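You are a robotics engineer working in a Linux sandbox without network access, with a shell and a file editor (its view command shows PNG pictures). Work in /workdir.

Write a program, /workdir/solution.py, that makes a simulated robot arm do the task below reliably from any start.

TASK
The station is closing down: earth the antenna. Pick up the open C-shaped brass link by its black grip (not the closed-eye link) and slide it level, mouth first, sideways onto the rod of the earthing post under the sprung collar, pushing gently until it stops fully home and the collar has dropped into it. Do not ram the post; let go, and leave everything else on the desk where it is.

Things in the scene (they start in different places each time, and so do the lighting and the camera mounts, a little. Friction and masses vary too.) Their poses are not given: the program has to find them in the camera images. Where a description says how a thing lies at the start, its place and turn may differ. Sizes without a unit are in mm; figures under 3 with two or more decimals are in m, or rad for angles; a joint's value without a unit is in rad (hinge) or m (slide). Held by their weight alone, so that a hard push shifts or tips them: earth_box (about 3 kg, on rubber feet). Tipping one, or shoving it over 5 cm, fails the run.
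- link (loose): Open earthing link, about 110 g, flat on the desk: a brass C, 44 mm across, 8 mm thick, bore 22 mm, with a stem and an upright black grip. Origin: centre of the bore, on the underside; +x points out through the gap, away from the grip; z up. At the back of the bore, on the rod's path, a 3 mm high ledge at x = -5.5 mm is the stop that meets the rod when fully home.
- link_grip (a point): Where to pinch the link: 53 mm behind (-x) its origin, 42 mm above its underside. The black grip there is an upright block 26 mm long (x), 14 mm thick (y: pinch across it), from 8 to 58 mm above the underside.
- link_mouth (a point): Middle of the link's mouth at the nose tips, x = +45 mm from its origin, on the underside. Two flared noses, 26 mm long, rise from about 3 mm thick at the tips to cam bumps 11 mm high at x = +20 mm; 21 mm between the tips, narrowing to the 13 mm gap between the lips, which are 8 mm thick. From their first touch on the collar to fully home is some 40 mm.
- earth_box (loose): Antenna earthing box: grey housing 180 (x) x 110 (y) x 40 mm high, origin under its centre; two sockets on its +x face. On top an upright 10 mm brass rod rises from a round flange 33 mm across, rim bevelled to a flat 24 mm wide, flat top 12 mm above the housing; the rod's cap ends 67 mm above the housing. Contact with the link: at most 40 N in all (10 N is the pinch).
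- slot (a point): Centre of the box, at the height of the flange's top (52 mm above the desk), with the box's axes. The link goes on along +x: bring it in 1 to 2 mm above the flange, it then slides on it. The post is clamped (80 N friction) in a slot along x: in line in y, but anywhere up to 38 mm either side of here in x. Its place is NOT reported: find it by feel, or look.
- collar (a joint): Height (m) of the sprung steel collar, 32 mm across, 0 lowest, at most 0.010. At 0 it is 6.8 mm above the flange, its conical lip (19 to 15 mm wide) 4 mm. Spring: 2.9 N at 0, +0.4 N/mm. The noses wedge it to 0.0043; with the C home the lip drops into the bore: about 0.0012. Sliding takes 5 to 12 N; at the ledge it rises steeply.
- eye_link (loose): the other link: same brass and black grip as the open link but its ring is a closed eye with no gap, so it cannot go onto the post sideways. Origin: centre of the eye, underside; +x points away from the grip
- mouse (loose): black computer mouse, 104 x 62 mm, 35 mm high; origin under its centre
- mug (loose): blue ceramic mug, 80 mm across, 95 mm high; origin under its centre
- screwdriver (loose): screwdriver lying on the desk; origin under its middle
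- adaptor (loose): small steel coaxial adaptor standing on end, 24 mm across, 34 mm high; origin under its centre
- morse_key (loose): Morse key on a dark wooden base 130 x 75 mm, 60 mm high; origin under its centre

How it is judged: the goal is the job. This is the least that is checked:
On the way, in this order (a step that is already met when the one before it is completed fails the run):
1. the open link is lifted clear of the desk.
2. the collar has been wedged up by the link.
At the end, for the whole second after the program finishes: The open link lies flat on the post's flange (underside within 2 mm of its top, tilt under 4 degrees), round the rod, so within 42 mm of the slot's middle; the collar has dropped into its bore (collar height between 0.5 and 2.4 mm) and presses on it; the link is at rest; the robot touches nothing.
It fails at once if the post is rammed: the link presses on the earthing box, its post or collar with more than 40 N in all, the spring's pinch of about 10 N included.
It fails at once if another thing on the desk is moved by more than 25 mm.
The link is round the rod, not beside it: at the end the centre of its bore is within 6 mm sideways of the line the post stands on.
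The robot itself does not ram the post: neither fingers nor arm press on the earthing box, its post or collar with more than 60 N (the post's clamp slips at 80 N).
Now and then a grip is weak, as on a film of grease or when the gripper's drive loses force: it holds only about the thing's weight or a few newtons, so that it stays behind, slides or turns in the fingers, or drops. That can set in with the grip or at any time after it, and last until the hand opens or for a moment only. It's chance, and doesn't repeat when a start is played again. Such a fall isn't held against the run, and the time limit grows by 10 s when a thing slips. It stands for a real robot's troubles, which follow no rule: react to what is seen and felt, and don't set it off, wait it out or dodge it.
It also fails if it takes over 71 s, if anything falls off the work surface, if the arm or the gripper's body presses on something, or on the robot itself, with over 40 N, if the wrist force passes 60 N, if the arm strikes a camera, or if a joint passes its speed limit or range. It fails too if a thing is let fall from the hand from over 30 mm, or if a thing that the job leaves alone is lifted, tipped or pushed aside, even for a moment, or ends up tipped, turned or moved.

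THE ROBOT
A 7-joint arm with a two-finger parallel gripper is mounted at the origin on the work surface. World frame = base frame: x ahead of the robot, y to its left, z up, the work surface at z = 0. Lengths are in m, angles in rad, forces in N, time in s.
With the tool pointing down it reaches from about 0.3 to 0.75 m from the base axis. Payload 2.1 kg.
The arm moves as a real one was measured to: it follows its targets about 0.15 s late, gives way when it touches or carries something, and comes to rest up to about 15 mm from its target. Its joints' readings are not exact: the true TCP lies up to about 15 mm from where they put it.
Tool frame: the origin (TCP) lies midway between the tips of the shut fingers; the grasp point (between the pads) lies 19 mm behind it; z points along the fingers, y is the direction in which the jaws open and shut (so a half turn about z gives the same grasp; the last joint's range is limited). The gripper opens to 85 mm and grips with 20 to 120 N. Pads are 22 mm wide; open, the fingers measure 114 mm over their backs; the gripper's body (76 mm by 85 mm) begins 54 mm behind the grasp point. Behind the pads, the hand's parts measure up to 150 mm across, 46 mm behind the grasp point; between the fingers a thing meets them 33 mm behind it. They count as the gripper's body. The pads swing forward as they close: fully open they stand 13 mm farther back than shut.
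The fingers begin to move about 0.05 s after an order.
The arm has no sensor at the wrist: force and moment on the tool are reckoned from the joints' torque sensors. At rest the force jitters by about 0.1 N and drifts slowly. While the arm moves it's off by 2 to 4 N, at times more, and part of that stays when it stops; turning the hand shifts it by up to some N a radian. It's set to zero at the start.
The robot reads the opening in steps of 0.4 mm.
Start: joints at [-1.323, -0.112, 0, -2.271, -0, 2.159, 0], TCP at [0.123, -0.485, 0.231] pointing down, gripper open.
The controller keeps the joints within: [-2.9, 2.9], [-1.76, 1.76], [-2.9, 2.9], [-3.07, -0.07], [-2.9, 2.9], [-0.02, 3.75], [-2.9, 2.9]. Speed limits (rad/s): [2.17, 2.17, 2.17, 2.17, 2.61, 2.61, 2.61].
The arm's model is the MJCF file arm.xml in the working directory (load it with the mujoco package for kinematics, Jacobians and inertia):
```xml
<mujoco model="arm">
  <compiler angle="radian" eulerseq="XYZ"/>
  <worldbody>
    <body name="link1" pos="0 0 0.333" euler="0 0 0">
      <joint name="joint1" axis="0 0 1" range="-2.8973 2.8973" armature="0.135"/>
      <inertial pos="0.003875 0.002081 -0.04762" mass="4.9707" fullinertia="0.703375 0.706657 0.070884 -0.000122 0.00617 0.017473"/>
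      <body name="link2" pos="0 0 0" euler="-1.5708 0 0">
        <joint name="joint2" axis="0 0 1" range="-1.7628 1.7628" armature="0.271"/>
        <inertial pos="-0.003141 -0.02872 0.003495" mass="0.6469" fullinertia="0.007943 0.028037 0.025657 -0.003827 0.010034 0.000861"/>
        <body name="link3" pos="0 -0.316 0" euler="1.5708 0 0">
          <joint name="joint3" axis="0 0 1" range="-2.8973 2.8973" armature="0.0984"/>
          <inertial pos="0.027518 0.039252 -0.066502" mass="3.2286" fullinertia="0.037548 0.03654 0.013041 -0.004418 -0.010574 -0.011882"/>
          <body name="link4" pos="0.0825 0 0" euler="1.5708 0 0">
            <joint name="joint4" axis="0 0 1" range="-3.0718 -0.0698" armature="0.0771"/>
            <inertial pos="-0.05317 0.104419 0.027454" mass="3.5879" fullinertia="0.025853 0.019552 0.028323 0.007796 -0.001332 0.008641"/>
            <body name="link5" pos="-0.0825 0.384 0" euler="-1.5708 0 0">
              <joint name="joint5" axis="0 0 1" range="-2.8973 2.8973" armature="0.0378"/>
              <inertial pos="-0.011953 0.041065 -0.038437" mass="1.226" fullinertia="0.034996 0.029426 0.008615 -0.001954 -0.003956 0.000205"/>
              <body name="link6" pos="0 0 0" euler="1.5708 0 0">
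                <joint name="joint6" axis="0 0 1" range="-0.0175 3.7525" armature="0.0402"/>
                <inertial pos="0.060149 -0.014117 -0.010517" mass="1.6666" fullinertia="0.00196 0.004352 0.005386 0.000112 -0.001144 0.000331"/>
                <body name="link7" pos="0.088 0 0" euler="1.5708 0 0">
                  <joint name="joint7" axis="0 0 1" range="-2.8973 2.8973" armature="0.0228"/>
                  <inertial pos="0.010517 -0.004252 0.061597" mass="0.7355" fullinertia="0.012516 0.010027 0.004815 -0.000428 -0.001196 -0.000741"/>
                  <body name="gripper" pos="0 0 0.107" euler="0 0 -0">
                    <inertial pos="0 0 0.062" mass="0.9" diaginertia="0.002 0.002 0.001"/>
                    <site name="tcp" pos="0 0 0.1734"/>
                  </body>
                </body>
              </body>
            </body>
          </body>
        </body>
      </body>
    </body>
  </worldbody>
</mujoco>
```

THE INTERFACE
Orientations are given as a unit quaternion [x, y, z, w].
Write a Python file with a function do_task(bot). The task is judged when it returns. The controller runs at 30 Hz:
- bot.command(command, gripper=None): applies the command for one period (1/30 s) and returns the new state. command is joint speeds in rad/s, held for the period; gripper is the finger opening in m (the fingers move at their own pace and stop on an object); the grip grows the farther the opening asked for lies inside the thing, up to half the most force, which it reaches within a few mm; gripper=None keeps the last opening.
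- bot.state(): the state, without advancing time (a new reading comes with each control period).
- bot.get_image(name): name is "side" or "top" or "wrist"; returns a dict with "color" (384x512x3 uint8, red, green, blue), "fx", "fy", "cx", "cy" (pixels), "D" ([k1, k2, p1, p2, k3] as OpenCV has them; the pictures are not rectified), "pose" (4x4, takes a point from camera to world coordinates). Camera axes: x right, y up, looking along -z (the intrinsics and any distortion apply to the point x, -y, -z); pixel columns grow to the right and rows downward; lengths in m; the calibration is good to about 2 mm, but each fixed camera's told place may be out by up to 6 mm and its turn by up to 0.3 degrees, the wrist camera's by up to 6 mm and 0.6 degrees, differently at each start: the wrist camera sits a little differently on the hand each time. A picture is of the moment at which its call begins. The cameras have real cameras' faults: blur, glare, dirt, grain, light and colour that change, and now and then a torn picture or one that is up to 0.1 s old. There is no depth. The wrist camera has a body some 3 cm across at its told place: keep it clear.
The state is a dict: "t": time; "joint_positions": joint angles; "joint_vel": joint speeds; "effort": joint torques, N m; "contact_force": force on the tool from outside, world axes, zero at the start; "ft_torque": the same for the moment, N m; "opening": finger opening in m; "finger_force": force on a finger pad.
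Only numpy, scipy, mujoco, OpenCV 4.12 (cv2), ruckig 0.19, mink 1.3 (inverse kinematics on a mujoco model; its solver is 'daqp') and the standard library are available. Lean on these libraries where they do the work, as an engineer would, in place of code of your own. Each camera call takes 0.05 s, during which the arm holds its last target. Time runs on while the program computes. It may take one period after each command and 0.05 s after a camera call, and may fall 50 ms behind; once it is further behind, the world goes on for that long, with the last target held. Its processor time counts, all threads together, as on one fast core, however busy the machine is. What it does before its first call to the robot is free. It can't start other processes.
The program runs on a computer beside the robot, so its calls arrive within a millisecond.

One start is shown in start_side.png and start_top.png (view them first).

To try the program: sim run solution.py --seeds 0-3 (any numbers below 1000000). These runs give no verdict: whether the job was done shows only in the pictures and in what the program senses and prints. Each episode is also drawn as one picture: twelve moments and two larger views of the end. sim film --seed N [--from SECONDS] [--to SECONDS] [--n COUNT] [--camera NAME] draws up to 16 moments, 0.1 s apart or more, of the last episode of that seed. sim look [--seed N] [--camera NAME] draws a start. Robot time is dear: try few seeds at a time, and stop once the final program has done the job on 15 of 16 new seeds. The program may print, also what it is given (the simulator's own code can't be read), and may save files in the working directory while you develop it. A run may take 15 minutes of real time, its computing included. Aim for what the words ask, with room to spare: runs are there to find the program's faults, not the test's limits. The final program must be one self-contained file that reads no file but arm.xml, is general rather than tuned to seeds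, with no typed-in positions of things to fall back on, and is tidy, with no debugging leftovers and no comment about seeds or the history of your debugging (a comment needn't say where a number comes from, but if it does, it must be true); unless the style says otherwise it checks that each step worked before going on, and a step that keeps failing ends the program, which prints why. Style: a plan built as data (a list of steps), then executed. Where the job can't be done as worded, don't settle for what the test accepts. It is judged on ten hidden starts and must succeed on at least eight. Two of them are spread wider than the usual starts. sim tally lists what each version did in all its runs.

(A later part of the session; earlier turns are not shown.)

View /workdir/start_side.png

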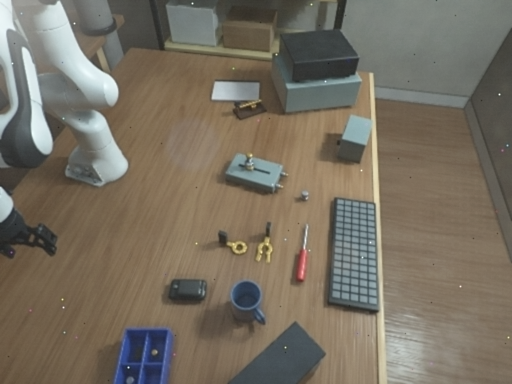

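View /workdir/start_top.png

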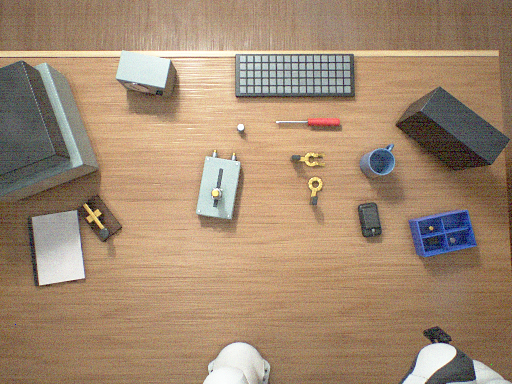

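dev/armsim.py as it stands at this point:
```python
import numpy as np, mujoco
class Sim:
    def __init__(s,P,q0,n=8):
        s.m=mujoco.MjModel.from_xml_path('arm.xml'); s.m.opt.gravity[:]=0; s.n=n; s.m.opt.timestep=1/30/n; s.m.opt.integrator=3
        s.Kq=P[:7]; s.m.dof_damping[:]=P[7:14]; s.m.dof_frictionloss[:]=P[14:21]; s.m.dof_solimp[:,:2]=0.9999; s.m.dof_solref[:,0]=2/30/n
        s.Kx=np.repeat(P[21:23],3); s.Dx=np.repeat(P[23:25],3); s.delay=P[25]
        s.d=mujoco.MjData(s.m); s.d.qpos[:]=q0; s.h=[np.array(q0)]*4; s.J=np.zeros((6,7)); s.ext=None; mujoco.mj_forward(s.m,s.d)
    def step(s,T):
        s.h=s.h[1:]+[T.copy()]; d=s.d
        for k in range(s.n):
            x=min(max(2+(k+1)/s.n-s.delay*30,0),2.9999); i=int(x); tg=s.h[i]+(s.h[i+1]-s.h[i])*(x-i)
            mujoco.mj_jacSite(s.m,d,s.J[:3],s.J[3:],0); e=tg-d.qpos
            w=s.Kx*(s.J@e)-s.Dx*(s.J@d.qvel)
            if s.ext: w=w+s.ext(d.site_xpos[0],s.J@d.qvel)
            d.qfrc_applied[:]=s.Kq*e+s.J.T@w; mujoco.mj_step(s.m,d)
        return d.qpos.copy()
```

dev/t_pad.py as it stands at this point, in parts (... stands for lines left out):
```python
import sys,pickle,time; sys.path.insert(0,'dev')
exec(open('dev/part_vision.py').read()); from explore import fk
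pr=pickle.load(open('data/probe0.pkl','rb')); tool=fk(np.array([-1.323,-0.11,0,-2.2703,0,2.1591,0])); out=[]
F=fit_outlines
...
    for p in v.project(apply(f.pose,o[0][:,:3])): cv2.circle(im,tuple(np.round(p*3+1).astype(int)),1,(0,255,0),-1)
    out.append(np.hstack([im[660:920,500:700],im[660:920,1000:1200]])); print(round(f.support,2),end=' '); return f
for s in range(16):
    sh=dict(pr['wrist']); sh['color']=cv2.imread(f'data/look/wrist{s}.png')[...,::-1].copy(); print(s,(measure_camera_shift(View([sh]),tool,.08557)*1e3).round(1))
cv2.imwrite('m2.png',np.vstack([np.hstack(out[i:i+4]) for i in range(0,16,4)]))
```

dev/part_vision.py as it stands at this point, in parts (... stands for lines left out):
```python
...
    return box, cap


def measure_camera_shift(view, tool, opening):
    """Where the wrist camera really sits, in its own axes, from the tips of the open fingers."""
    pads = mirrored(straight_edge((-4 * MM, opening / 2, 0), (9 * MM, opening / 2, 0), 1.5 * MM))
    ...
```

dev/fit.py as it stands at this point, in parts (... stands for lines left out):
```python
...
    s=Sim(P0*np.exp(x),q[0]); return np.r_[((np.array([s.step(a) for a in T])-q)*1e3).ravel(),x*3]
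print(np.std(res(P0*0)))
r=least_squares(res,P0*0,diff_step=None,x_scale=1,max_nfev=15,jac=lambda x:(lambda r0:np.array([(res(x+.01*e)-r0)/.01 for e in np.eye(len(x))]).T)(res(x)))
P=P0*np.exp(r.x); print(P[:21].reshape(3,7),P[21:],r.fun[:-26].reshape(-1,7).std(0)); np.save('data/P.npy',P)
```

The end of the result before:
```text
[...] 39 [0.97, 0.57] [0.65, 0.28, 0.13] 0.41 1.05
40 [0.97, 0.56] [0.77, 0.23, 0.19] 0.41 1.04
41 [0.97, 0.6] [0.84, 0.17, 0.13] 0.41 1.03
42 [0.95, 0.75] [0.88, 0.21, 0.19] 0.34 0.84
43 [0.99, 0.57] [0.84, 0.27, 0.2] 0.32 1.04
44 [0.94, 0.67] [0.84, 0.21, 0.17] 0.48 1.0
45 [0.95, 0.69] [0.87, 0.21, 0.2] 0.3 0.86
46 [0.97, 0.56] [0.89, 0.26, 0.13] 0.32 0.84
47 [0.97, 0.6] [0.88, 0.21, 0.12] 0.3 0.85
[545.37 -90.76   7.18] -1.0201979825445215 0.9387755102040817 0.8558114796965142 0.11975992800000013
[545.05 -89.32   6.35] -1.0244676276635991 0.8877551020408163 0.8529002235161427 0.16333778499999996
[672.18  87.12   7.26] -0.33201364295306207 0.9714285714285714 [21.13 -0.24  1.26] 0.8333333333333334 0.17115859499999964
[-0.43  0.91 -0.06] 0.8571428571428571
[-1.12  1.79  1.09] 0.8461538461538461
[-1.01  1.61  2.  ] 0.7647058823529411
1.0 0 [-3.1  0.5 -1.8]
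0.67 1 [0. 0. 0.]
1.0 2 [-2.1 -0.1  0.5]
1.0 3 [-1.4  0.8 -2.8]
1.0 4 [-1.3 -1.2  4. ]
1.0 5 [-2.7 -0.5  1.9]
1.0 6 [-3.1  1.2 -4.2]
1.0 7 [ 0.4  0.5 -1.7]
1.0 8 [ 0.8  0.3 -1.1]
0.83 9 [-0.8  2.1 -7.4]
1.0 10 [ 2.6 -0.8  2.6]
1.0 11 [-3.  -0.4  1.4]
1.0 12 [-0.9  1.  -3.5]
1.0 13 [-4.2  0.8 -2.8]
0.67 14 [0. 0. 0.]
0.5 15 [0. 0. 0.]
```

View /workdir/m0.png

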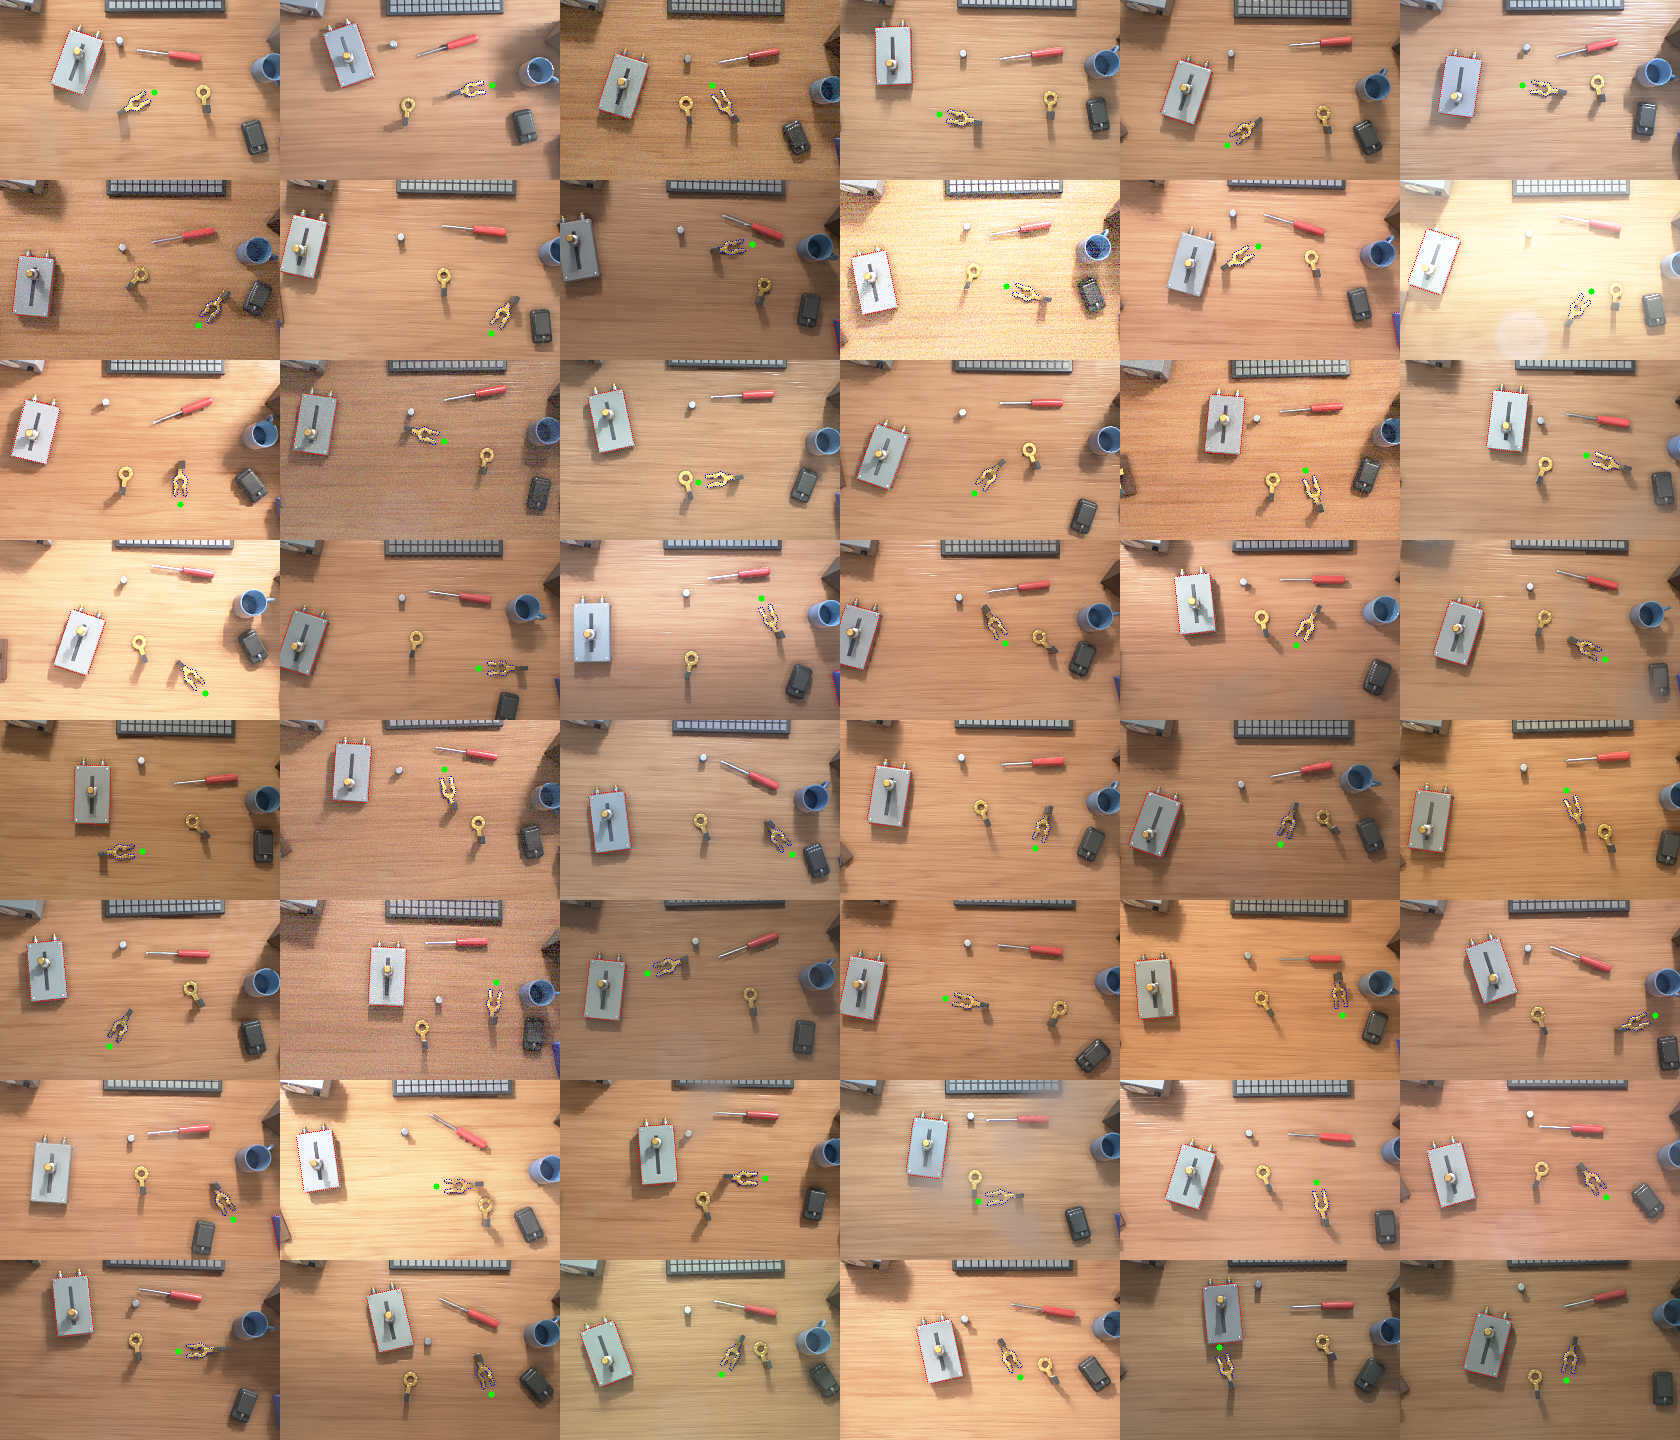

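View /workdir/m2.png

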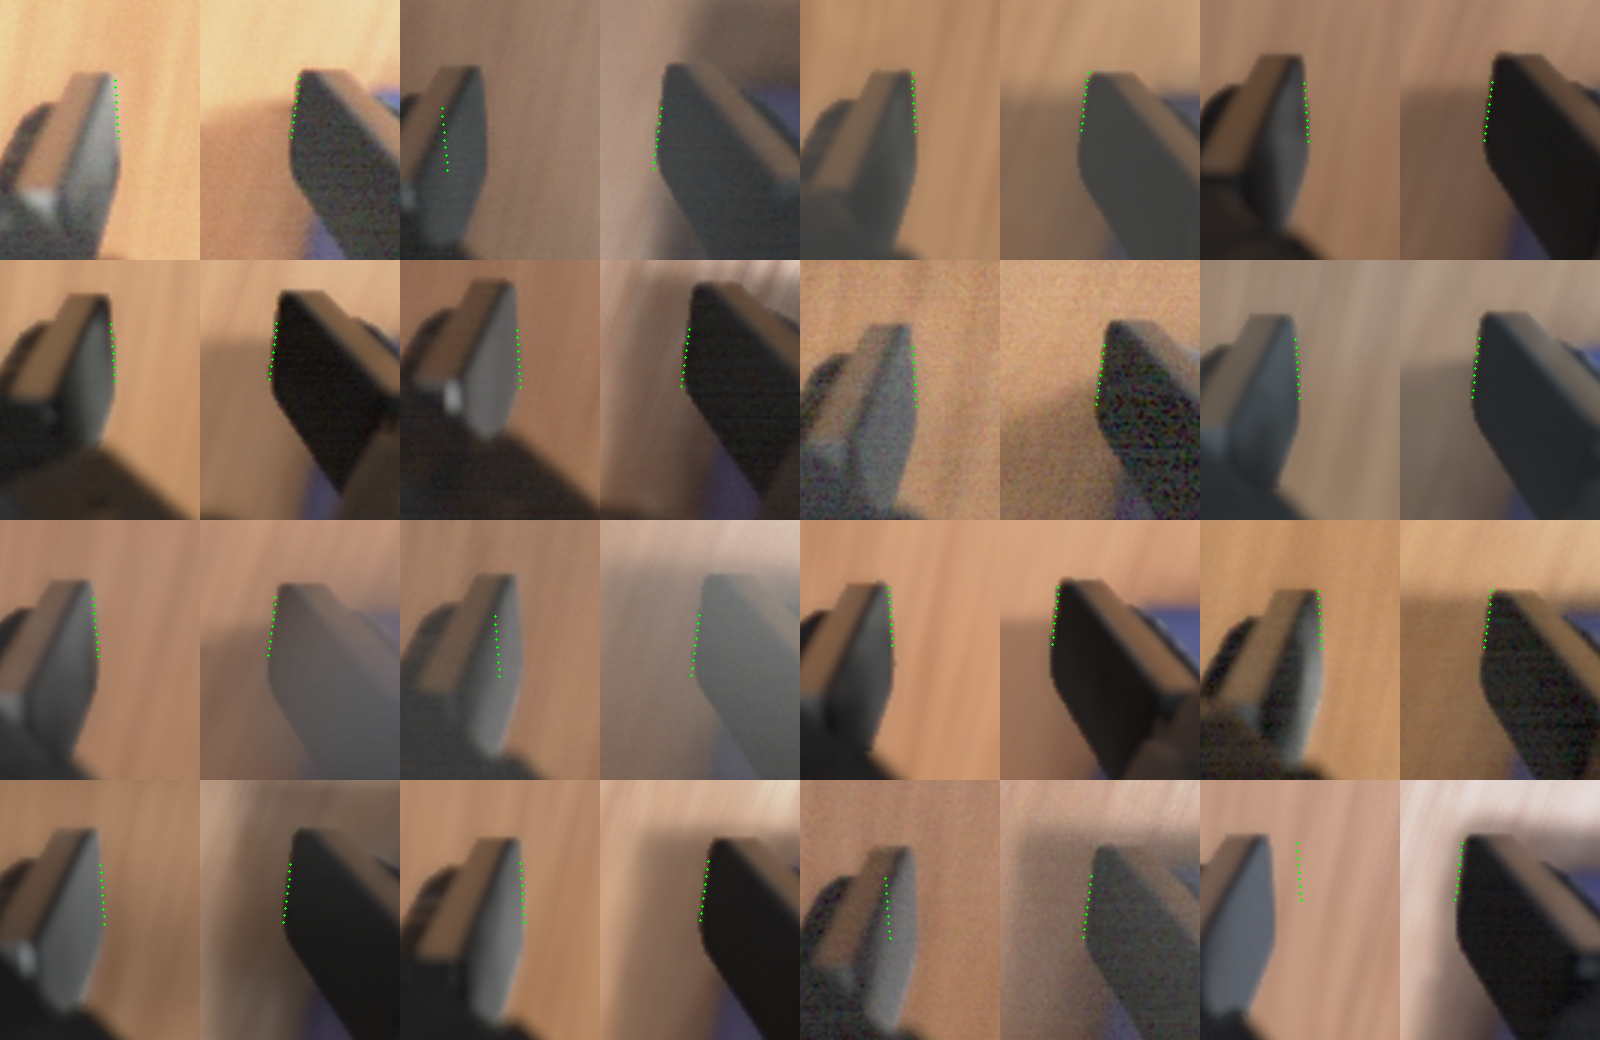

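```bash
cd /workdir; python - <<'E'
p='dev/part_vision.py'; s=open(p).read()
a=s.index('def measure_camera_shift')
s=s[:a]+'''def measure_camera_shift(view, hand, opening):
    """How far the wrist camera sits from its told place, in its own axes, judged by the open fingertips."""
    pad = straight_edge((-9 * MM, opening / 2, 0), (3 * MM, opening / 2, 0), 1.2 * MM)
    pads = [pad, mirrored(pad)[len(pad):]]

    def weaker_edge(pose):
        steps = []
        for edge in pads:
            lines = edge[:, :3] + np.array([1.5, -1.5])[:, None, None] * MM * edge[:, 3:6]
            desk, finger = view.colours(view.project(apply(pose, lines))).mean(1) @ [1, 0, -0.6]
            steps.append(desk - finger)
        return min(steps)

    told = hand @ frame(z=PAD_SWING)
    start = max((told @ frame(0, y * MM, z * MM) for y in range(-8, 9) for z in (-6, -3, 0, 3, 6)), key=weaker_edge)
    seen = fit_outlines(view, pads, start, [Y, Z], reaches=(3, 3), swell=0.01)
    shift = view.pose[:3, :3].T @ (told - seen.pose)[:3, 3]
    return shift if seen.support > 0.7 and np.linalg.norm(shift) < 12 * MM else np.zeros(3)
'''
open(p,'w').write(s)
E
sed -i 's/,tool,.08557/,tool@frame(pitch=np.pi),.08557/' dev/t_pad.py; python dev/t_pad.py
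cat > dev/part_motion.py <<'E'


# ---------------------------------------------------------------- the arm
# Poses are of the "hand": the TCP, with z up along the fingers and x towards the wrist camera.

TOOL_TO_HAND = frame(pitch=np.pi)
SPEED_LIMIT = np.array([2.17] * 4 + [2.61] * 3)
LAG = 0.16
JOINT_STIFFNESS = np.array([41, 25, 70, 60, 70, 45, 4.0])
TOOL_STIFFNESS = np.array([740] * 3 + [15] * 3)
JOINT_FRICTION = np.array([1.0, 1.25, 1.05, 1.1, 1.55, 2.0, 0.3])


class Kinematics:
    def __init__(self):
        model = mujoco.MjModel.from_xml_path("arm.xml")
        self.model, self.data = model, mujoco.MjData(model)
        self.configuration = mink.Configuration(model)
        self.reach = mink.FrameTask("tcp", "site", position_cost=1.0, orientation_cost=0.5, lm_damping=1e-3)
        self.stay = mink.PostureTask(model, cost=1e-2)
        self.limits = {margin: [mink.ConfigurationLimit(model, min_distance_from_limits=margin)]
                       for margin in (0.09, 0.17)}

    def hand(self, q):
        self.data.qpos[:] = q
        mujoco.mj_kinematics(self.model, self.data)
        tool = np.eye(4)
        tool[:3, :3], tool[:3, 3] = self.data.site_xmat[0].reshape(3, 3), self.data.site_xpos[0]
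        return tool @ TOOL_TO_HAND

    def stiffness(self, q):
        self.hand(q)
        mujoco.mj_comPos(self.model, self.data)
        jacobian = np.zeros((6, 7))
        mujoco.mj_jacSite(self.model, self.data, jacobian[:3], jacobian[3:], 0)
        return np.diag(JOINT_STIFFNESS) + jacobian.T @ (TOOL_STIFFNESS[:, None] * jacobian)

    def solve(self, hand, q, margin=0.09):
        """Joint angles near q that put the hand at a pose, `margin` inside their ranges."""
        self.configuration.update(q)
        self.reach.set_target(mink.SE3.from_matrix(hand @ TOOL_TO_HAND))
        for _ in range(40):
            self.stay.set_target(self.configuration.q)
            step = mink.solve_ik(self.configuration, [self.reach, self.stay], 1.0, "daqp", limits=self.limits[margin])
            self.configuration.integrate_inplace(step, 0.3 / max(0.3, abs(step).max()))
            if np.linalg.norm(self.reach.compute_error(self.configuration)) < 5e-5:
                return self.configuration.q.copy()
        raise StepFailed(f"the hand cannot reach {hand[:3, 3].round(3)}")

    def posture(self, poses):
        """Joint angles for the first of some poses, from which the rest follow with the least twisted arm.

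        Where the last joint's range falls short, the solver swings the elbow out instead.
        """
        bearing = np.arctan2(poses[-1][1, 3], poses[-1][0, 3])
        wrist = (bearing - heading(poses[-1])) % (2 * np.pi)
        options = []
        for turn in (wrist - np.pi, wrist - np.pi - np.copysign(2 * np.pi, wrist - np.pi)):
            if abs(turn) > 3.3:
                continue
            chain = [np.array([bearing, 0.3, 0, -2.2, 0, 2.5, np.clip(turn, -2.7, 2.7)])]
            try:
                for pose in reversed(poses):
                    chain.append(self.solve(pose, chain[-1], margin=0.17))
            except StepFailed:
                continue
            options.append((max(abs(q[4]) for q in chain), chain[-1]))
        if not options:
            raise StepFailed(f"no posture reaches {poses[-1][:3, 3].round(3)}")
        return min(options, key=lambda option: option[0])[1]


class Arm:
    """Leads the soft, sticky arm along reference joint angles."""

    def __init__(self, bot, kinematics):
        self.bot, self.kinematics = bot, kinematics
        self.state = bot.state()
        self.reference = self.q.copy()
        self.target = self.q.copy()
        self.trim = np.zeros(7)
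        self.jaws = None
        self.camera_shift = np.zeros(3)
        self.forces = [self.state["contact_force"]]

    @property
    def q(self):
        return self.state["joint_positions"]

    @property
    def hand(self):
        return self.kinematics.hand(self.q)

    @property
    def aim(self):
        return self.kinematics.hand(self.reference)

    def force(self, periods=2):
        return np.mean(self.forces[-periods:], axis=0)

    def send(self, target):
        speed = np.clip((target - self.target) / DT, -0.8 * SPEED_LIMIT, 0.8 * SPEED_LIMIT)
        self.target = self.target + speed * DT
        self.state = self.bot.command(speed, self.jaws)
        self.forces.append(self.state["contact_force"])

    def track(self, reference):
        """One control period: lead by the lag, push through the friction and trim away what is left."""
        speed, error = (reference - self.reference) / DT, np.clip(self.reference - self.q, -0.03, 0.03)
        self.trim = np.clip(self.trim + 3 * error * DT, -0.06, 0.06) * (1 - 0.1 * np.minimum(abs(speed), 1))
        friction = 0.75 * JOINT_FRICTION * np.tanh((speed + 2 * error) / 0.01)
        push = np.linalg.solve(self.kinematics.stiffness(self.q), friction)
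        self.reference = reference
        self.send(np.clip(reference + LAG * speed + 0.3 * error + self.trim + push, *self.kinematics.model.jnt_range.T))

    def steer(self, hand):
        self.track(self.kinematics.solve(hand, self.reference))

    def wait(self, seconds):
        for _ in range(round(seconds / DT)):
            self.send(self.target)

    def relax(self):
        """Stop where the arm is and stop pushing."""
        self.reference, self.trim = self.q.copy(), np.zeros(7)
        self.send(self.reference)

    def settle(self, tolerance=0.7 * MM, seconds=1.2):
        for _ in range(round(seconds / DT)):
            miss = between(self.aim, self.hand)
            corners = np.array([[0, 0, 0], [0.1, 0, 0], [0, 0.05, 0]])
            if abs(apply(miss, corners) - corners).max() < tolerance and abs(self.state["joint_vel"]).max() < 0.015:
                break
            self.track(self.reference)

    def move(self, hand, posture=None, speed=0.4, acceleration=1.0, stop=None):
        """Take the hand straight to a pose, in a posture if given. True if `stop` cut the move short."""
        first, start = self.reference, self.aim
        last = self.kinematics.solve(hand, first if posture is None else posture)
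        shares = np.linspace(0, 1, 3 + int(abs(last - first).max() / 0.3))
        knots = [first]
        for share in shares[1:-1]:
            blend = first + share * (last - first)
            pose = self.kinematics.hand(blend)
            if posture is not None:
                pose = frame(yaw=heading(pose))
            pose[:3, 3] = start[:3, 3] + share * (hand - start)[:3, 3]
            knots.append(self.kinematics.solve(pose, blend))
        path = CubicSpline(shares, knots + [last])
        sweep = np.max(abs(path(np.linspace(0, 1, 50), 1)) / SPEED_LIMIT) + 1e-6
        length = np.linalg.norm((hand - start)[:3, 3]) + 1e-6

        request, timing = ruckig.InputParameter(1), ruckig.Trajectory(1)
        request.current_position, request.target_position = [0.0], [1.0]
        request.max_velocity = [min(0.62 / sweep, speed / length)]
        request.max_acceleration = [min(1.2 / sweep, acceleration / length)]
        request.max_jerk = [5 * request.max_acceleration[0]]
        ruckig.Ruckig(1).calculate(request, timing)
        for t in np.arange(DT, timing.duration + DT, DT):
            self.track(path(timing.at_time(min(t, timing.duration))[0][0]))
            if stop is not None and stop():
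                self.relax()
                return True
        return False

    def set_jaws(self, opening):
        """Order an opening and wait until the fingers have stopped."""
        self.jaws = opening
        readings = []
        while len(readings) < 45 and (len(readings) < 7 or np.ptp(readings[-4:]) > 0.5 * MM):
            self.send(self.target)
            readings.append(self.state["opening"])

    def look(self, camera="wrist", pictures=3):
        shots = [self.bot.get_image(camera) for _ in range(pictures)]
        self.state = self.bot.state()
        return View(shots, self.camera_shift if camera == "wrist" else (0, 0, 0))

    def look_at_rest(self):
        self.wait(0.2)
        return self.look()
E
cat > dev/part_task.py <<'E'


# ---------------------------------------------------------------- the job

GRASP = frame(GRIP_X, 0, 21 * MM)
JAWS_CLEAR = 44 * MM
TRAVEL_HEIGHT = 0.15
START_GAP = MOUTH_X + FLANGE_RADIUS + 10 * MM
SLIDE_CLEARANCE = 1.2 * MM
TOUCH_FORCE, HOME_FORCE, BUMP_FORCE = 3.5, 16.0, 12.0


class Job:
    """What the steps know and share."""

    def __init__(self, arm):
        self.arm = arm
        self.boxes, self.links = [], []
        self.box = self.post_x = self.link = self.grasp = self.grip_width = None

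    def note(self, text):
        print(f"{self.arm.state['t']:5.1f} s  {text}")

    def on_slot(self, gap, height, pitch=0.0):
        """The link's pose with its bore `gap` short of the post and its tips `height` above the box's base."""
        return self.box @ frame(self.post_x - gap + MOUTH_X, 0, height, pitch=pitch) @ frame(-MOUTH_X)

    def hand_for(self, link):
        return link @ np.linalg.inv(self.grasp)

    def held_link(self):
        return self.arm.hand @ self.grasp

    def post_shadow(self, view):
        post = self.box @ frame(self.post_x)
        return shadow_of(view, post, cap_shape, np.linspace(HOUSING_TOP + 20 * MM, CAP_TOP, 4), 7 * MM)

    def bump_guard(self):
        before = self.arm.force(4)
        return lambda: self.arm.force()[2] - before[2] > BUMP_FORCE


def raised(pose, height):
    return frame(z=height - pose[2, 3]) @ pose


def rise(job, height=TRAVEL_HEIGHT):
    if job.arm.aim[2, 3] < height - 5 * MM:
        job.arm.move(raised(job.arm.aim, height))


def survey_desk(job):
    arm = job.arm
    job.arm.camera_shift = measure_camera_shift(View([arm.bot.get_image("wrist") for _ in range(3)]),
                                                arm.hand, arm.state["opening"])
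    view = arm.look("top")
    job.boxes = [fit.pose for fit in spot_boxes(view) if fit.support > 0.5]
    job.links = [fit.pose for fit in spot_links(view) if fit.support > 0.15]
    if not job.boxes or not job.links:
        raise StepFailed("the top camera does not show the box and the open link")


def inspect_box(job):
    arm, guess = job.arm, job.boxes[0]
    above = guess @ frame(-55 * MM, 0, 0.17)
    arm.jaws = JAWS_CLEAR
    arm.move(above, arm.kinematics.posture([above, guess @ frame(-90 * MM, 0, 75 * MM)]))
    arm.settle(5 * MM)
    box, cap = measure_box(arm.look_at_rest(), guess)
    post = between(box.pose, cap.pose)[:3, 3]
    job.note(f"box {box.pose[:3, 3].round(4)} {heading(box.pose):.3f} {box.support:.2f} post {post.round(4)} {cap.support:.2f}")
    if box.support < 0.55 or cap.support < 0.4 or abs(post[1]) > 5 * MM or abs(box.pose[2, 3]) > 25 * MM:
        job.boxes.append(job.boxes.pop(0))
        raise StepFailed("the wrist camera does not show the box and its post")
    job.box, job.post_x = box.pose, post[0]


def inspect_link(job):
    arm, guess = job.arm, job.links[0]
    rise(job)
    above = guess @ GRASP @ frame(z=0.125)
    arm.move(above, arm.kinematics.posture([above, guess @ GRASP]))
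    arm.move(guess @ GRASP @ frame(z=0.085))
    arm.settle(5 * MM)
    view = arm.look_at_rest()
    link = measure_link(view, guess)
    likeness = link_likeness(view, link.pose)
    job.note(f"link {link.pose[:3, 3].round(4)} {heading(link.pose):.3f} {link.support:.2f} {likeness:.2f}")
    if link.support < 0.6 or likeness < 0.35 or abs(link.pose[2, 3] - guess[2, 3]) > 25 * MM:
        job.links.append(job.links.pop(0))
        raise StepFailed("the wrist camera does not show the open link lying flat")
    job.link = link.pose


def grip_link(job):
    arm = job.arm
    arm.move(job.link @ GRASP @ frame(z=50 * MM))
    arm.settle(2 * MM, 0.5)
    closer = fit_outlines(arm.look_at_rest(), [LINK_OUTLINE], job.link, [X, Y, Z, YAW])
    if closer.support > 0.6:
        job.link = closer.pose
    if arm.move(job.link @ GRASP, speed=0.08, acceleration=0.3, stop=job.bump_guard()):
        raise StepFailed("the hand met something on the way down")
    arm.settle()
    arm.set_jaws(0.0)
    job.grip_width = arm.state["opening"]
    if not 10 * MM < job.grip_width < 18 * MM:
        raise StepFailed(f"the fingers closed to {job.grip_width / MM:.0f} mm, not on the grip")
    seen = fit_outlines(arm.look(), [LINK_OUTLINE], job.link, [X, Y, Z, YAW], reaches=(8, 4, 3))
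    job.grasp = between(arm.hand, seen.pose)
    job.note(f"grasp {job.grasp[:3, 3].round(4)} {heading(job.grasp):.3f} {seen.support:.2f} width {job.grip_width:.4f}")
    if seen.support < 0.55 or np.linalg.norm((job.grasp @ GRASP)[:3, 3]) > 12 * MM:
        raise StepFailed("the link does not sit in the hand as it should")


def link_shift(job, view):
    """How far the link has moved in the hand since it was gripped, or None if it is not where it was."""
    seen = fit_outlines(view, [LINK_OUTLINE], job.held_link(), [X, Y, Z], job.post_shadow(view), reaches=(6, 3))
    job.note(f"   shift {(between(job.held_link(), seen.pose)[:3, 3] / MM).round(1)} {seen.support:.2f}")
    return between(job.held_link(), seen.pose)[:3, 3] if seen.support > 0.5 else None


def has_slipped(job, view):
    shift = link_shift(job, view)
    return shift is None or np.any(abs(shift) > [2.5 * MM, 2.5 * MM, 6 * MM])


def check_hold(job):
    """Fail if the link has gone or moved in the hand; a doubtful picture gets a second look."""
    if job.arm.state["opening"] < job.grip_width - 3 * MM:
        raise StepFailed("the link has left the fingers")
    if has_slipped(job, job.arm.look(pictures=1)) and has_slipped(job, job.arm.look()):
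        raise StepFailed("the link has slipped in the fingers")


def lift_link(job):
    job.arm.move(frame(z=20 * MM) @ job.arm.aim, acceleration=0.5)
    job.arm.wait(0.1)
    check_hold(job)


def carry_link(job):
    arm = job.arm
    rise(job)
    check_hold(job)
    start, home = (job.hand_for(job.on_slot(gap, FLANGE_TOP)) for gap in (START_GAP, 0))
    above = raised(start, TRAVEL_HEIGHT)
    arm.move(above, arm.kinematics.posture([above, start, home]))
    arm.wait(0.1)
    check_hold(job)


def line_up(job):
    """Hover before the post and measure the box again, in the same picture as the link."""
    arm = job.arm
    if arm.move(job.hand_for(job.on_slot(START_GAP, FLANGE_TOP + 6 * MM, 0.04)), speed=0.15, acceleration=0.5,
                stop=job.bump_guard()):
        raise StepFailed("the link met something on the way down")
    arm.settle(1.5 * MM, 0.6)
    view = arm.look_at_rest()
    by_link = shadow_of(view, job.held_link(), link_shape, [0, LINK_TOP], 3 * MM)
    by_hand = shadow_of(view, arm.hand, lambda x, y: (x < 20 * MM) & (abs(y) < 35 * MM), [0], 0)
    by_post = job.post_shadow(view)
    box = fit_outlines(view, [BOX_OUTLINE, SLOT_OUTLINE], job.box, [X, Y, Z, YAW],
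                       lambda points: by_link(points) | by_hand(points) | by_post(points), reaches=(10, 5, 3))
    change = between(job.box, box.pose)
    job.note(f"box again {(change[:3, 3] / MM).round(1)} {heading(change):.3f} {box.support:.2f}")
    if box.support < 0.5 or np.linalg.norm(change[:3, 3]) > 12 * MM:
        raise StepFailed("the box is not where it was measured")
    job.box = box.pose @ frame(-change[0, 3])
    check_hold(job)


def lower_until_touch(job, depth, speed):
    """Lower the hand by at most `depth` until it is pushed back. True if it was."""
    arm, start = job.arm, job.arm.aim
    level = [arm.force(4)[2]] * 6
    for period in range(1, round(depth / speed / DT) + 1):
        arm.steer(frame(z=-speed * period * DT) @ start)
        level.append(arm.force(1)[2])
        if min(level[-2:]) - np.median(level[-24:-4]) > TOUCH_FORCE:
            arm.relax()
            return True
    return False


def feel_height(job):
    """Touch the housing with the tips of the noses, which are dipped so that they touch first."""
    arm = job.arm
    arm.move(job.hand_for(job.on_slot(START_GAP, HOUSING_TOP + 11 * MM, 0.04)))
    arm.settle(1.5 * MM, 0.5)
    if not lower_until_touch(job, 24 * MM, 10 * MM):
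        raise StepFailed("the link did not find the housing")
    error = apply(between(job.box, job.held_link()), [MOUTH_X, 0, 0])[2] - HOUSING_TOP
    job.note(f"touch {error / MM:.1f}")
    if error > 8 * MM:
        raise StepFailed("the link touched something above the housing")
    job.box = job.box @ frame(z=error)
    arm.move(job.hand_for(job.on_slot(START_GAP, FLANGE_TOP + SLIDE_CLEARANCE)), speed=0.05, acceleration=0.2)
    arm.settle()
    check_hold(job)


def slide_on(job):
    """Push along the slot, yielding sideways and in height, until the link is stopped."""
    arm = job.arm
    unloaded, axes = arm.force(5), job.box[:3, :3]
    gap, give, period = START_GAP, np.zeros(3), 0
    while gap > -12 * MM:
        period += 1
        gap -= DT * np.interp(gap, [4 * MM, 12 * MM], [7 * MM, 16 * MM])
        load = (arm.force() - unloaded) @ axes
        give[1:] += DT * 1.2 * MM * (load - np.clip(load, -3, 3))[1:]
        arm.steer(job.hand_for(job.on_slot(gap, FLANGE_TOP + SLIDE_CLEARANCE) @ frame(*give)))
        if -load[0] > HOME_FORCE:
            break
        if period % 12 == 0 and gap > 6 * MM:
            check_hold(job)
    left = job.post_x - between(job.box, job.held_link())[0, 3]
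    arm.relax()
    job.note(f"stopped {left / MM:.1f} give {(give / MM).round(1)} load {load.round(1)}")
    arm.wait(0.2)
    check_hold(job)
    if abs(left) > 6 * MM:
        raise StepFailed(f"the link stopped {left / MM:.0f} mm short of home")


def let_go(job):
    job.arm.set_jaws(JAWS_CLEAR)
    job.arm.move(frame(z=55 * MM) @ job.arm.aim, speed=0.15, acceleration=0.5)
    job.arm.settle(3 * MM, 0.5)


def confirm(job):
    view = job.arm.look_at_rest()
    home = job.on_slot(0, FLANGE_TOP)
    link = fit_outlines(view, [LINK_OUTLINE], home, [X, Y, YAW], job.post_shadow(view))
    cap = fit_outlines(view, [CAP_OUTLINE], job.box @ frame(job.post_x), [X, Y])
    job.note(f"final {(between(cap.pose, link.pose)[:3, 3] / MM).round(1)} {link.support:.2f} {cap.support:.2f}")


Step = namedtuple("Step", "name act")

PLAN = [Step(f.__name__, f) for f in (survey_desk, inspect_box, inspect_link, grip_link, lift_link, carry_link,
                                      line_up, feel_height, slide_on, let_go, confirm)]


def do_task(bot):
    kinematics = Kinematics()
    job = Job(Arm(bot, kinematics))
    for step in PLAN:
        job.note(step.name)
        try:
            step.act(job)
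        except StepFailed as e:
            job.note(f"failed: {e}")
            return
E
cat > dev/rec_tail.py <<'E'


_do_task = do_task
def do_task(bot):
    import pickle, os, traceback
    rec = {'cmd': [], 'img': [], 'notes': []}; box = {}
    class B:
        def state(s): return bot.state()
        def command(s, v, g=None):
            if 'HOOK' in globals(): g = HOOK(box, g)
            st = bot.command(v, g); a = box['job'].arm; rec['cmd'].append((a.reference.copy(), a.target.copy(), g, st)); return st
        def get_image(s, n):
            st = bot.state(); im = bot.get_image(n); rec['img'].append((n, st, im)); return im
    init, note = Job.__init__, Job.note
    def i2(s, *a): init(s, *a); box['job'] = s
    def n2(s, text):
        note(s, text); box['last'] = text; rec['notes'].append((s.arm.state['t'], text, {k: v for k, v in vars(s).items() if k != 'arm'}, s.arm.camera_shift))
    Job.__init__, Job.note = i2, n2
    try: _do_task(B())
    except Exception: print(traceback.format_exc())
    Job.__init__, Job.note = init, note
    os.makedirs('data/runs', exist_ok=True); k = len(os.listdir('data/runs'))
    while True:
        try: f = open(f'data/runs/{k}.pkl', 'xb'); break
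        except FileExistsError: k += 1
    pickle.dump(rec, f); f.close(); print('log', k)
E
cat dev/part_vision.py dev/part_motion.py dev/part_task.py > solution.py; cat solution.py dev/rec_tail.py > dev/rec.py
cat > dev/t_motion.py <<'E'
import sys,time; sys.path.insert(0,'dev'); exec(open('solution.py').read()); from armsim import Sim
np.set_printoptions(precision=2,suppress=True,linewidth=150)
class Bot:
    def __init__(s): q=np.array([-1.323,-0.112,0,-2.271,0,2.159,0]); s.s=Sim(np.load('data/P.npy'),q); s.T=q.copy(); s.t=0; s.vm=0; s.qm=0
    def state(s): return dict(t=s.t,joint_positions=s.s.d.qpos.copy(),joint_vel=s.s.d.qvel.copy(),contact_force=np.zeros(3),opening=.04)
    def command(s,v,g): s.T=s.T+v*DT; s.s.step(s.T); s.t+=DT; s.vm=max(s.vm,(abs(s.s.d.qvel)/SPEED_LIMIT).max()); r=s.s.m.jnt_range; s.qm=max(s.qm,(abs(s.s.d.qpos-r.mean(1))-(r[:,1]-r.mean(1))).max()+1); return s.state()
rng=np.random.default_rng(1); K=Kinematics()
for i in range(60):
    b=Bot(); a=Arm(b,K); B=frame(rng.uniform(.46,.72),rng.uniform(-.05,.3),yaw=rng.uniform(-.6,.5)); L=frame(rng.uniform(.36,.68),rng.uniform(-.4,.05),yaw=rng.uniform(-3.14,3.14) if i%2 else rng.uniform(-.8,.3)); zs=[]; tl=[]
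    def st(): h=a.hand; zs.append(h[2,3]); tl.append(np.degrees(np.arccos(h[2,2])))
    try:
        ab=B@frame(-.055,0,.17); a.move(ab,K.posture([ab,B@frame(-.09,0,.075)]),stop=st)
        ab=L@GRASP@frame(z=.125); a.move(ab,K.posture([ab,L@GRASP]),stop=st); a.move(L@GRASP,speed=.1); q1=a.q; a.move(ab)
        px=rng.uniform(-.038,.038); s,h=B@frame(px-.125,0,.073),B@frame(px-.053,0,.073); ab=raised(s,.15); a.move(ab,K.posture([ab,s,h]),stop=st); a.move(s); q2=a.reference; a.move(h); 
        print(i,round(b.t,1),round(b.vm,2),round(b.qm-1,2),round(min(zs),3),round(max(tl),1),q1,q2,abs(a.reference-q2).max().round(2))
    except StepFailed as e: print(i,e,B[:2,3],heading(B),L[:2,3],heading(L))
E
python dev/t_motion.py
```

```text
1.0 0 [-3.   0.5 -1.8]
1.0 1 [ 2.9  0.2 -0.8]
1.0 2 [-2.1 -0.1  0.4]
1.0 3 [-1.3  0.7 -2.4]
1.0 4 [-1.3 -1.3  4.3]
1.0 5 [-2.7 -0.6  2.1]
1.0 6 [-3.1  1.2 -4.1]
1.0 7 [ 0.4  0.5 -1.6]
1.0 8 [ 0.8  0.4 -1.2]
1.0 9 [-3.7  0.3 -1.2]
1.0 10 [ 2.6 -0.7  2.4]
1.0 11 [-3.  -0.4  1.3]
1.0 12 [-0.9  1.  -3.3]
1.0 13 [-4.3  0.8 -2.6]
1.0 14 [-2.7  0.1 -0.5]
1.0 15 [ 4.2  1.1 -3.6]
0 15.1 0.66 -0.15 0.129 2.6 [ 0.32  0.89 -0.8  -1.72  0.78  2.25  2.65] [ 0.56  0.4   0.02 -2.04 -0.01  2.44 -2.12] 0.17
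1 9.5 0.52 -0.3 0.129 2.5 [-0.19  0.49 -0.   -2.08 -0.    2.57 -2.26] [ 0.36  0.21  0.03 -2.33 -0.01  2.54 -2.17] 0.16
2 15.4 0.82 -0.11 0.136 9.2 [ 0.37  0.6  -0.89 -2.25  0.8   2.48  2.54] [ 0.3   0.1   0.04 -2.5  -0.01  2.6  -2.35] 0.18
3 28.0 0.72 -0.17 0.068 26.6 [-0.09  0.57 -0.05 -1.93  0.04  2.5   2.72] [ 2.    0.16 -1.82 -2.68  0.32  2.62  2.57] 0.73
4 15.7 0.65 -0.15 0.139 3.6 [-0.4   0.06  0.05 -2.82 -0.01  2.88  2.75] [ 0.62  0.13  0.03 -2.45 -0.01  2.58 -2.45] 0.2
5 11.6 0.7 -0.15 0.128 5.3 [-0.72  0.58 -0.   -1.91 -0.    2.49  1.54] [ 0.82  0.66 -0.94 -1.98  0.7   2.27  2.65] 0.31
6 12.5 0.67 -0.03 0.134 5.4 [ 0.51  0.48 -0.79 -2.34  0.64  2.59  2.32] [ 1.16  0.25 -1.14 -2.48  0.42  2.55  2.5 ] 0.25
7 12.6 0.83 -0.13 0.126 10.0 [ 0.02  0.21  0.   -2.58 -0.    2.79 -1.18] [-0.8   0.57  1.09 -2.2  -0.73  2.35 -2.64] 0.28
8 17.6 0.66 -0.15 0.135 7.5 [-1.1   0.47  0.59 -2.26 -0.49  2.6  -2.48] [ 1.23  0.71 -0.96 -1.93  0.75  2.23  2.66] 0.32
9 13.2 0.64 -0.34 0.134 2.2 [-0.35  0.27  0.   -2.47 -0.    2.74  0.88] [ 0.43  0.46  0.01 -1.94 -0.01  2.4  -2.4 ] 0.25
10 57.9 0.66 -0.2 0.054 36.6 [-0.21  0.25  0.   -2.5  -0.    2.75 -2.58] [ 2.11  0.2  -1.84 -2.7   0.39  2.61  2.67] 0.73
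11 12.5 0.67 -0.15 0.127 5.4 [-0.53  0.69 -0.   -1.71  0.    2.4   0.92] [ 1.21  0.62 -0.94 -2.02  0.68  2.3   2.64] 0.31
12 16.6 0.69 -0.07 0.144 2.8 [ 0.56  0.27 -0.98 -2.63  0.62  2.71  2.61] [ 0.05  0.34 -0.16 -2.13  0.09  2.47  2.67] 0.27
13 9.8 0.6 -0.27 0.131 2.5 [-0.35  0.35 -0.   -2.33  0.    2.68 -1.02] [ 0.3   0.02  0.05 -2.6  -0.    2.63 -2.19] 0.15
14 14.7 0.72 -0.14 0.144 4.1 [-1.03  0.35  0.93 -2.53 -0.66  2.66 -2.56] [-0.69  0.34  1.05 -2.39 -0.5   2.5  -2.51] 0.26
15 11.2 0.54 -0.29 0.126 2.3 [-0.33  0.82 -0.   -1.48 -0.    2.29 -1.95] [ 0.41  0.05  0.05 -2.57 -0.    2.62 -2.29] 0.17
16 55.7 0.65 -0.11 0.047 22.7 [ 0.56  0.24 -1.01 -2.66  0.61  2.73  2.47] [-0.83  0.25  1.23 -2.51 -0.44  2.56 -2.55] 0.25
17 22.2 0.69 -0.03 0.091 16.2 [ 0.43  0.72 -0.83 -2.03  0.77  2.39  2.59] [ 1.47  0.25 -1.18 -2.5   0.42  2.56  2.76] 0.26
18 15.6 0.66 -0.07 0.133 1.8 [-0.56  0.28  0.02 -2.46 -0.02  2.73  2.78] [ 0.26 -0.06 -0.15 -2.71 -0.02  2.65 -2.73] 0.22
19 14.8 0.67 -0.14 0.132 6.0 [-0.07  0.38 -0.   -2.28 -0.    2.65  1.88] [-0.52  0.54  0.89 -2.1  -0.6   2.36 -2.62] 0.3
20 14.8 0.66 -0.22 0.137 2.5 [-0.47  0.11 -0.   -2.74  0.    2.85  2.61] [ 0.4  -0.1   0.06 -2.76  0.01  2.66 -2.33] 0.17
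21 9.9 0.56 -0.39 0.127 2.0 [-0.25  0.7  -0.   -1.7   0.    2.39 -2.11] [ 0.28  0.39  0.01 -2.04 -0.01  2.44 -2.4 ] 0.23
22 14.4 0.65 -0.18 0.131 3.9 [-0.61  0.37 -0.   -2.29  0.    2.66  2.4 ] [ 0.56  0.05  0.05 -2.57 -0.01  2.62 -2.13] 0.14
23 11.0 0.61 -0.14 0.138 4.8 [-1.25  0.56  0.77 -2.22 -0.68  2.52 -2.47] [-0.49  0.71  0.83 -1.82 -0.65  2.23 -2.67] 0.35
24 56.9 0.67 -0.06 0.037 18.3 [-1.25  0.31  0.94 -2.57 -0.64  2.68 -2.5 ] [ 0.92  0.09 -0.31 -2.52  0.05  2.6  -2.81] 0.43
25 19.3 0.71 -0.12 0.125 12.0 [-0.45  0.91 -0.   -1.3   0.    2.21  1.14] [ 1.23  0.3  -1.26 -2.5   0.52  2.53  2.75] 0.29
26 9.5 0.55 -0.18 0.134 3.8 [ 0.18  0.16  0.   -2.66  0.    2.82 -2.45] [ 0.6   0.26  0.03 -2.27 -0.02  2.52 -1.91] 0.13
27 11.6 0.68 -0.13 0.132 2.4 [-0.09  0.38 -0.   -2.28  0.    2.66 -0.26] [-0.21  0.31  0.63 -2.26 -0.3   2.5  -2.6 ] 0.26
28 41.8 0.67 -0.08 0.068 16.7 [ 0.87  0.25 -1.08 -2.68  0.64  2.73  2.71] [ 0.3   0.15  0.03 -2.43 -0.01  2.58 -2.34] 0.19
29 13.4 0.65 -0.14 0.128 3.7 [-0.52  0.63 -0.   -1.82  0.    2.45  0.84] [-0.55  0.41  0.97 -2.28 -0.54  2.45 -2.53] 0.27
30 15.5 0.66 -0.14 0.134 4.1 [ 0.47  0.64 -0.74 -2.07  0.68  2.46  2.55] [ 0.69  0.    0.05 -2.63 -0.    2.63 -2.4 ] 0.18
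31 no posture reaches [0.46 0.18 0.07] [0.51 0.19] 0.027621057747748142 [0.41 0.03] -2.170659187602301
32 40.6 0.79 -0.09 0.105 11.0 [ 0.14  0.5  -0.85 -2.33  0.71  2.56  2.49] [ 0.55  0.01  0.05 -2.63 -0.    2.63 -2.24] 0.16
33 10.6 0.66 -0.16 0.128 2.9 [-0.13  0.63 -0.   -1.83  0.    2.45  1.93] [ 1.07  0.34 -0.93 -2.33  0.46  2.49  2.49] 0.26
34 15.1 0.66 -0.18 0.131 1.3 [-0.69  0.41 -0.   -2.22 -0.    2.63  2.59] [ 0.03  0.35  0.01 -2.12 -0.01  2.47 -2.63] 0.26
35 14.1 0.67 -0.33 0.13 2.1 [-0.25  0.46  0.   -2.13  0.    2.59  2.22] [ 0.26 -0.05  0.06 -2.7   0.01  2.65 -2.34] 0.17
36 33.2 0.64 -0.06 0.088 8.2 [-1.55  0.7   0.87 -2.09 -0.81  2.4  -2.58] [ 0.48  0.18  0.03 -2.38 -0.01  2.56 -2.19] 0.16
37 27.6 0.76 -0.09 0.113 10.2 [-0.73  0.64 -0.   -1.8   0.    2.44  0.36] [ 1.78  0.19 -1.59 -2.64  0.37  2.6   2.63] 0.55
38 no posture reaches [0.42 0.27 0.07] [0.48 0.29] 0.22870195994119435 [ 0.47 -0.34] -0.37459636951095227
39 10.3 0.64 -0.43 0.126 1.9 [-0.12  0.77 -0.   -1.57  0.    2.33 -0.86] [ 0.28  0.35  0.02 -2.11 -0.01  2.47 -2.32] 0.21
40 28.7 0.72 -0.14 0.128 9.5 [-0.66  0.6  -0.   -1.87  0.    2.47  2.39] [ 1.09  0.28 -1.11 -2.45  0.45  2.53  2.67] 0.26
41 11.6 0.59 -0.14 0.129 4.3 [-0.68  0.5   0.   -2.06 -0.    2.56 -1.09] [-0.43  0.65  0.78 -1.87 -0.59  2.27 -2.66] 0.34
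42 12.1 0.69 -0.09 0.128 4.2 [-1.21  0.84  0.75 -1.75 -0.73  2.29 -2.64] [ 0.55  0.35  0.02 -2.11 -0.01  2.46 -2.35] 0.22
43 12.2 0.65 -0.13 0.13 2.3 [-0.27  0.45 -0.   -2.14  0.    2.6  -0.06] [-0.78  0.35  1.06 -2.38 -0.52  2.49 -2.41] 0.25
44 9.8 0.65 -0.14 0.141 3.4 [-1.09  0.51  0.83 -2.33 -0.69  2.57 -2.32] [-0.95  0.47  0.93 -2.2  -0.57  2.41 -2.59] 0.28
45 11.5 0.5 -0.14 0.132 1.8 [-0.69  0.34  0.   -2.35 -0.    2.69 -2.02] [-0.3   0.43  0.61 -2.1  -0.37  2.42 -2.63] 0.29
46 23.3 0.64 -0.08 0.131 8.3 [-0.22  0.03  0.   -2.87 -0.    2.89 -2.61] [-0.9   0.48  0.87 -2.15 -0.55  2.4  -2.6 ] 0.29
47 27.7 0.7 -0.11 0.052 36.5 [-0.36  0.63  0.   -1.82 -0.    2.45 -2.14] [-1.89  0.3   1.9  -2.75 -0.55  2.59 -2.67] 0.67
48 9.8 0.68 -0.16 0.127 1.4 [-0.44  0.64 -0.07 -1.8   0.06  2.44  2.72] [ 0.51  0.24 -0.59 -2.35  0.24  2.54  2.59] 0.25
49 28.4 0.79 -0.22 0.061 27.5 [-0.2   0.39  0.   -2.26  0.    2.65 -1.54] [-1.1   0.11  1.36 -2.6  -0.22  2.62 -2.66] 0.35
50 15.5 0.66 -0.15 0.136 3.3 [-0.07  0.41 -0.52 -2.34  0.4   2.65  2.48] [ 0.57  0.13  0.03 -2.46 -0.01  2.59 -2.5 ] 0.21
51 14.2 0.54 -0.38 0.124 2.2 [-0.57  1.05 -0.   -1.04 -0.    2.09  0.51] [ 0.3   0.32  0.02 -2.17 -0.01  2.49 -2.25] 0.19
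52 19.2 1.04 -0.15 0.129 12.3 [ 0.52  0.45 -0.86 -2.39  0.68  2.59  2.35] [ 0.38  0.46  0.01 -1.93 -0.01  2.39 -2.32] 0.23
53 10.4 0.67 -0.13 0.129 2.1 [-0.29  0.51  0.   -2.04 -0.    2.55 -1.06] [-0.62  0.37  0.69 -2.21 -0.38  2.47 -2.6 ] 0.27
54 15.1 0.66 -0.15 0.129 2.2 [ 0.09  0.56 -0.18 -1.97  0.15  2.51  2.68] [ 0.49  0.32  0.02 -2.17 -0.01  2.49 -2.43] 0.22
55 40.8 1.0 -0.14 0.095 12.5 [-0.73  0.36 -0.   -2.32 -0.    2.67  2.56] [-1.03  0.29  1.15 -2.46 -0.48  2.53 -2.72] 0.26
56 29.4 0.65 -0.15 0.083 11.2 [-1.19  0.24  1.04 -2.67 -0.61  2.74 -2.44] [ 0.62  0.23  0.03 -2.31 -0.01  2.54 -2.33] 0.19
57 31.5 0.7 -0.06 0.08 21.7 [-0.53  0.62 -0.   -1.84 -0.    2.46  1.28] [-0.81  0.25  1.26 -2.52 -0.44  2.56 -2.79] 0.3
58 8.8 0.55 -0.17 0.137 2.2 [ 0.16  0.2   0.   -2.6   0.    2.8  -2.37] [ 0.33  0.07  0.03 -2.54 -0.    2.61 -2.63] 0.22
59 12.9 0.67 -0.15 0.126 2.0 [-0.16  0.83  0.   -1.45  0.    2.28  0.67] [ 1.07 -0.55 -1.16 -2.9  -0.87  2.47 -2.06] 0.24
```

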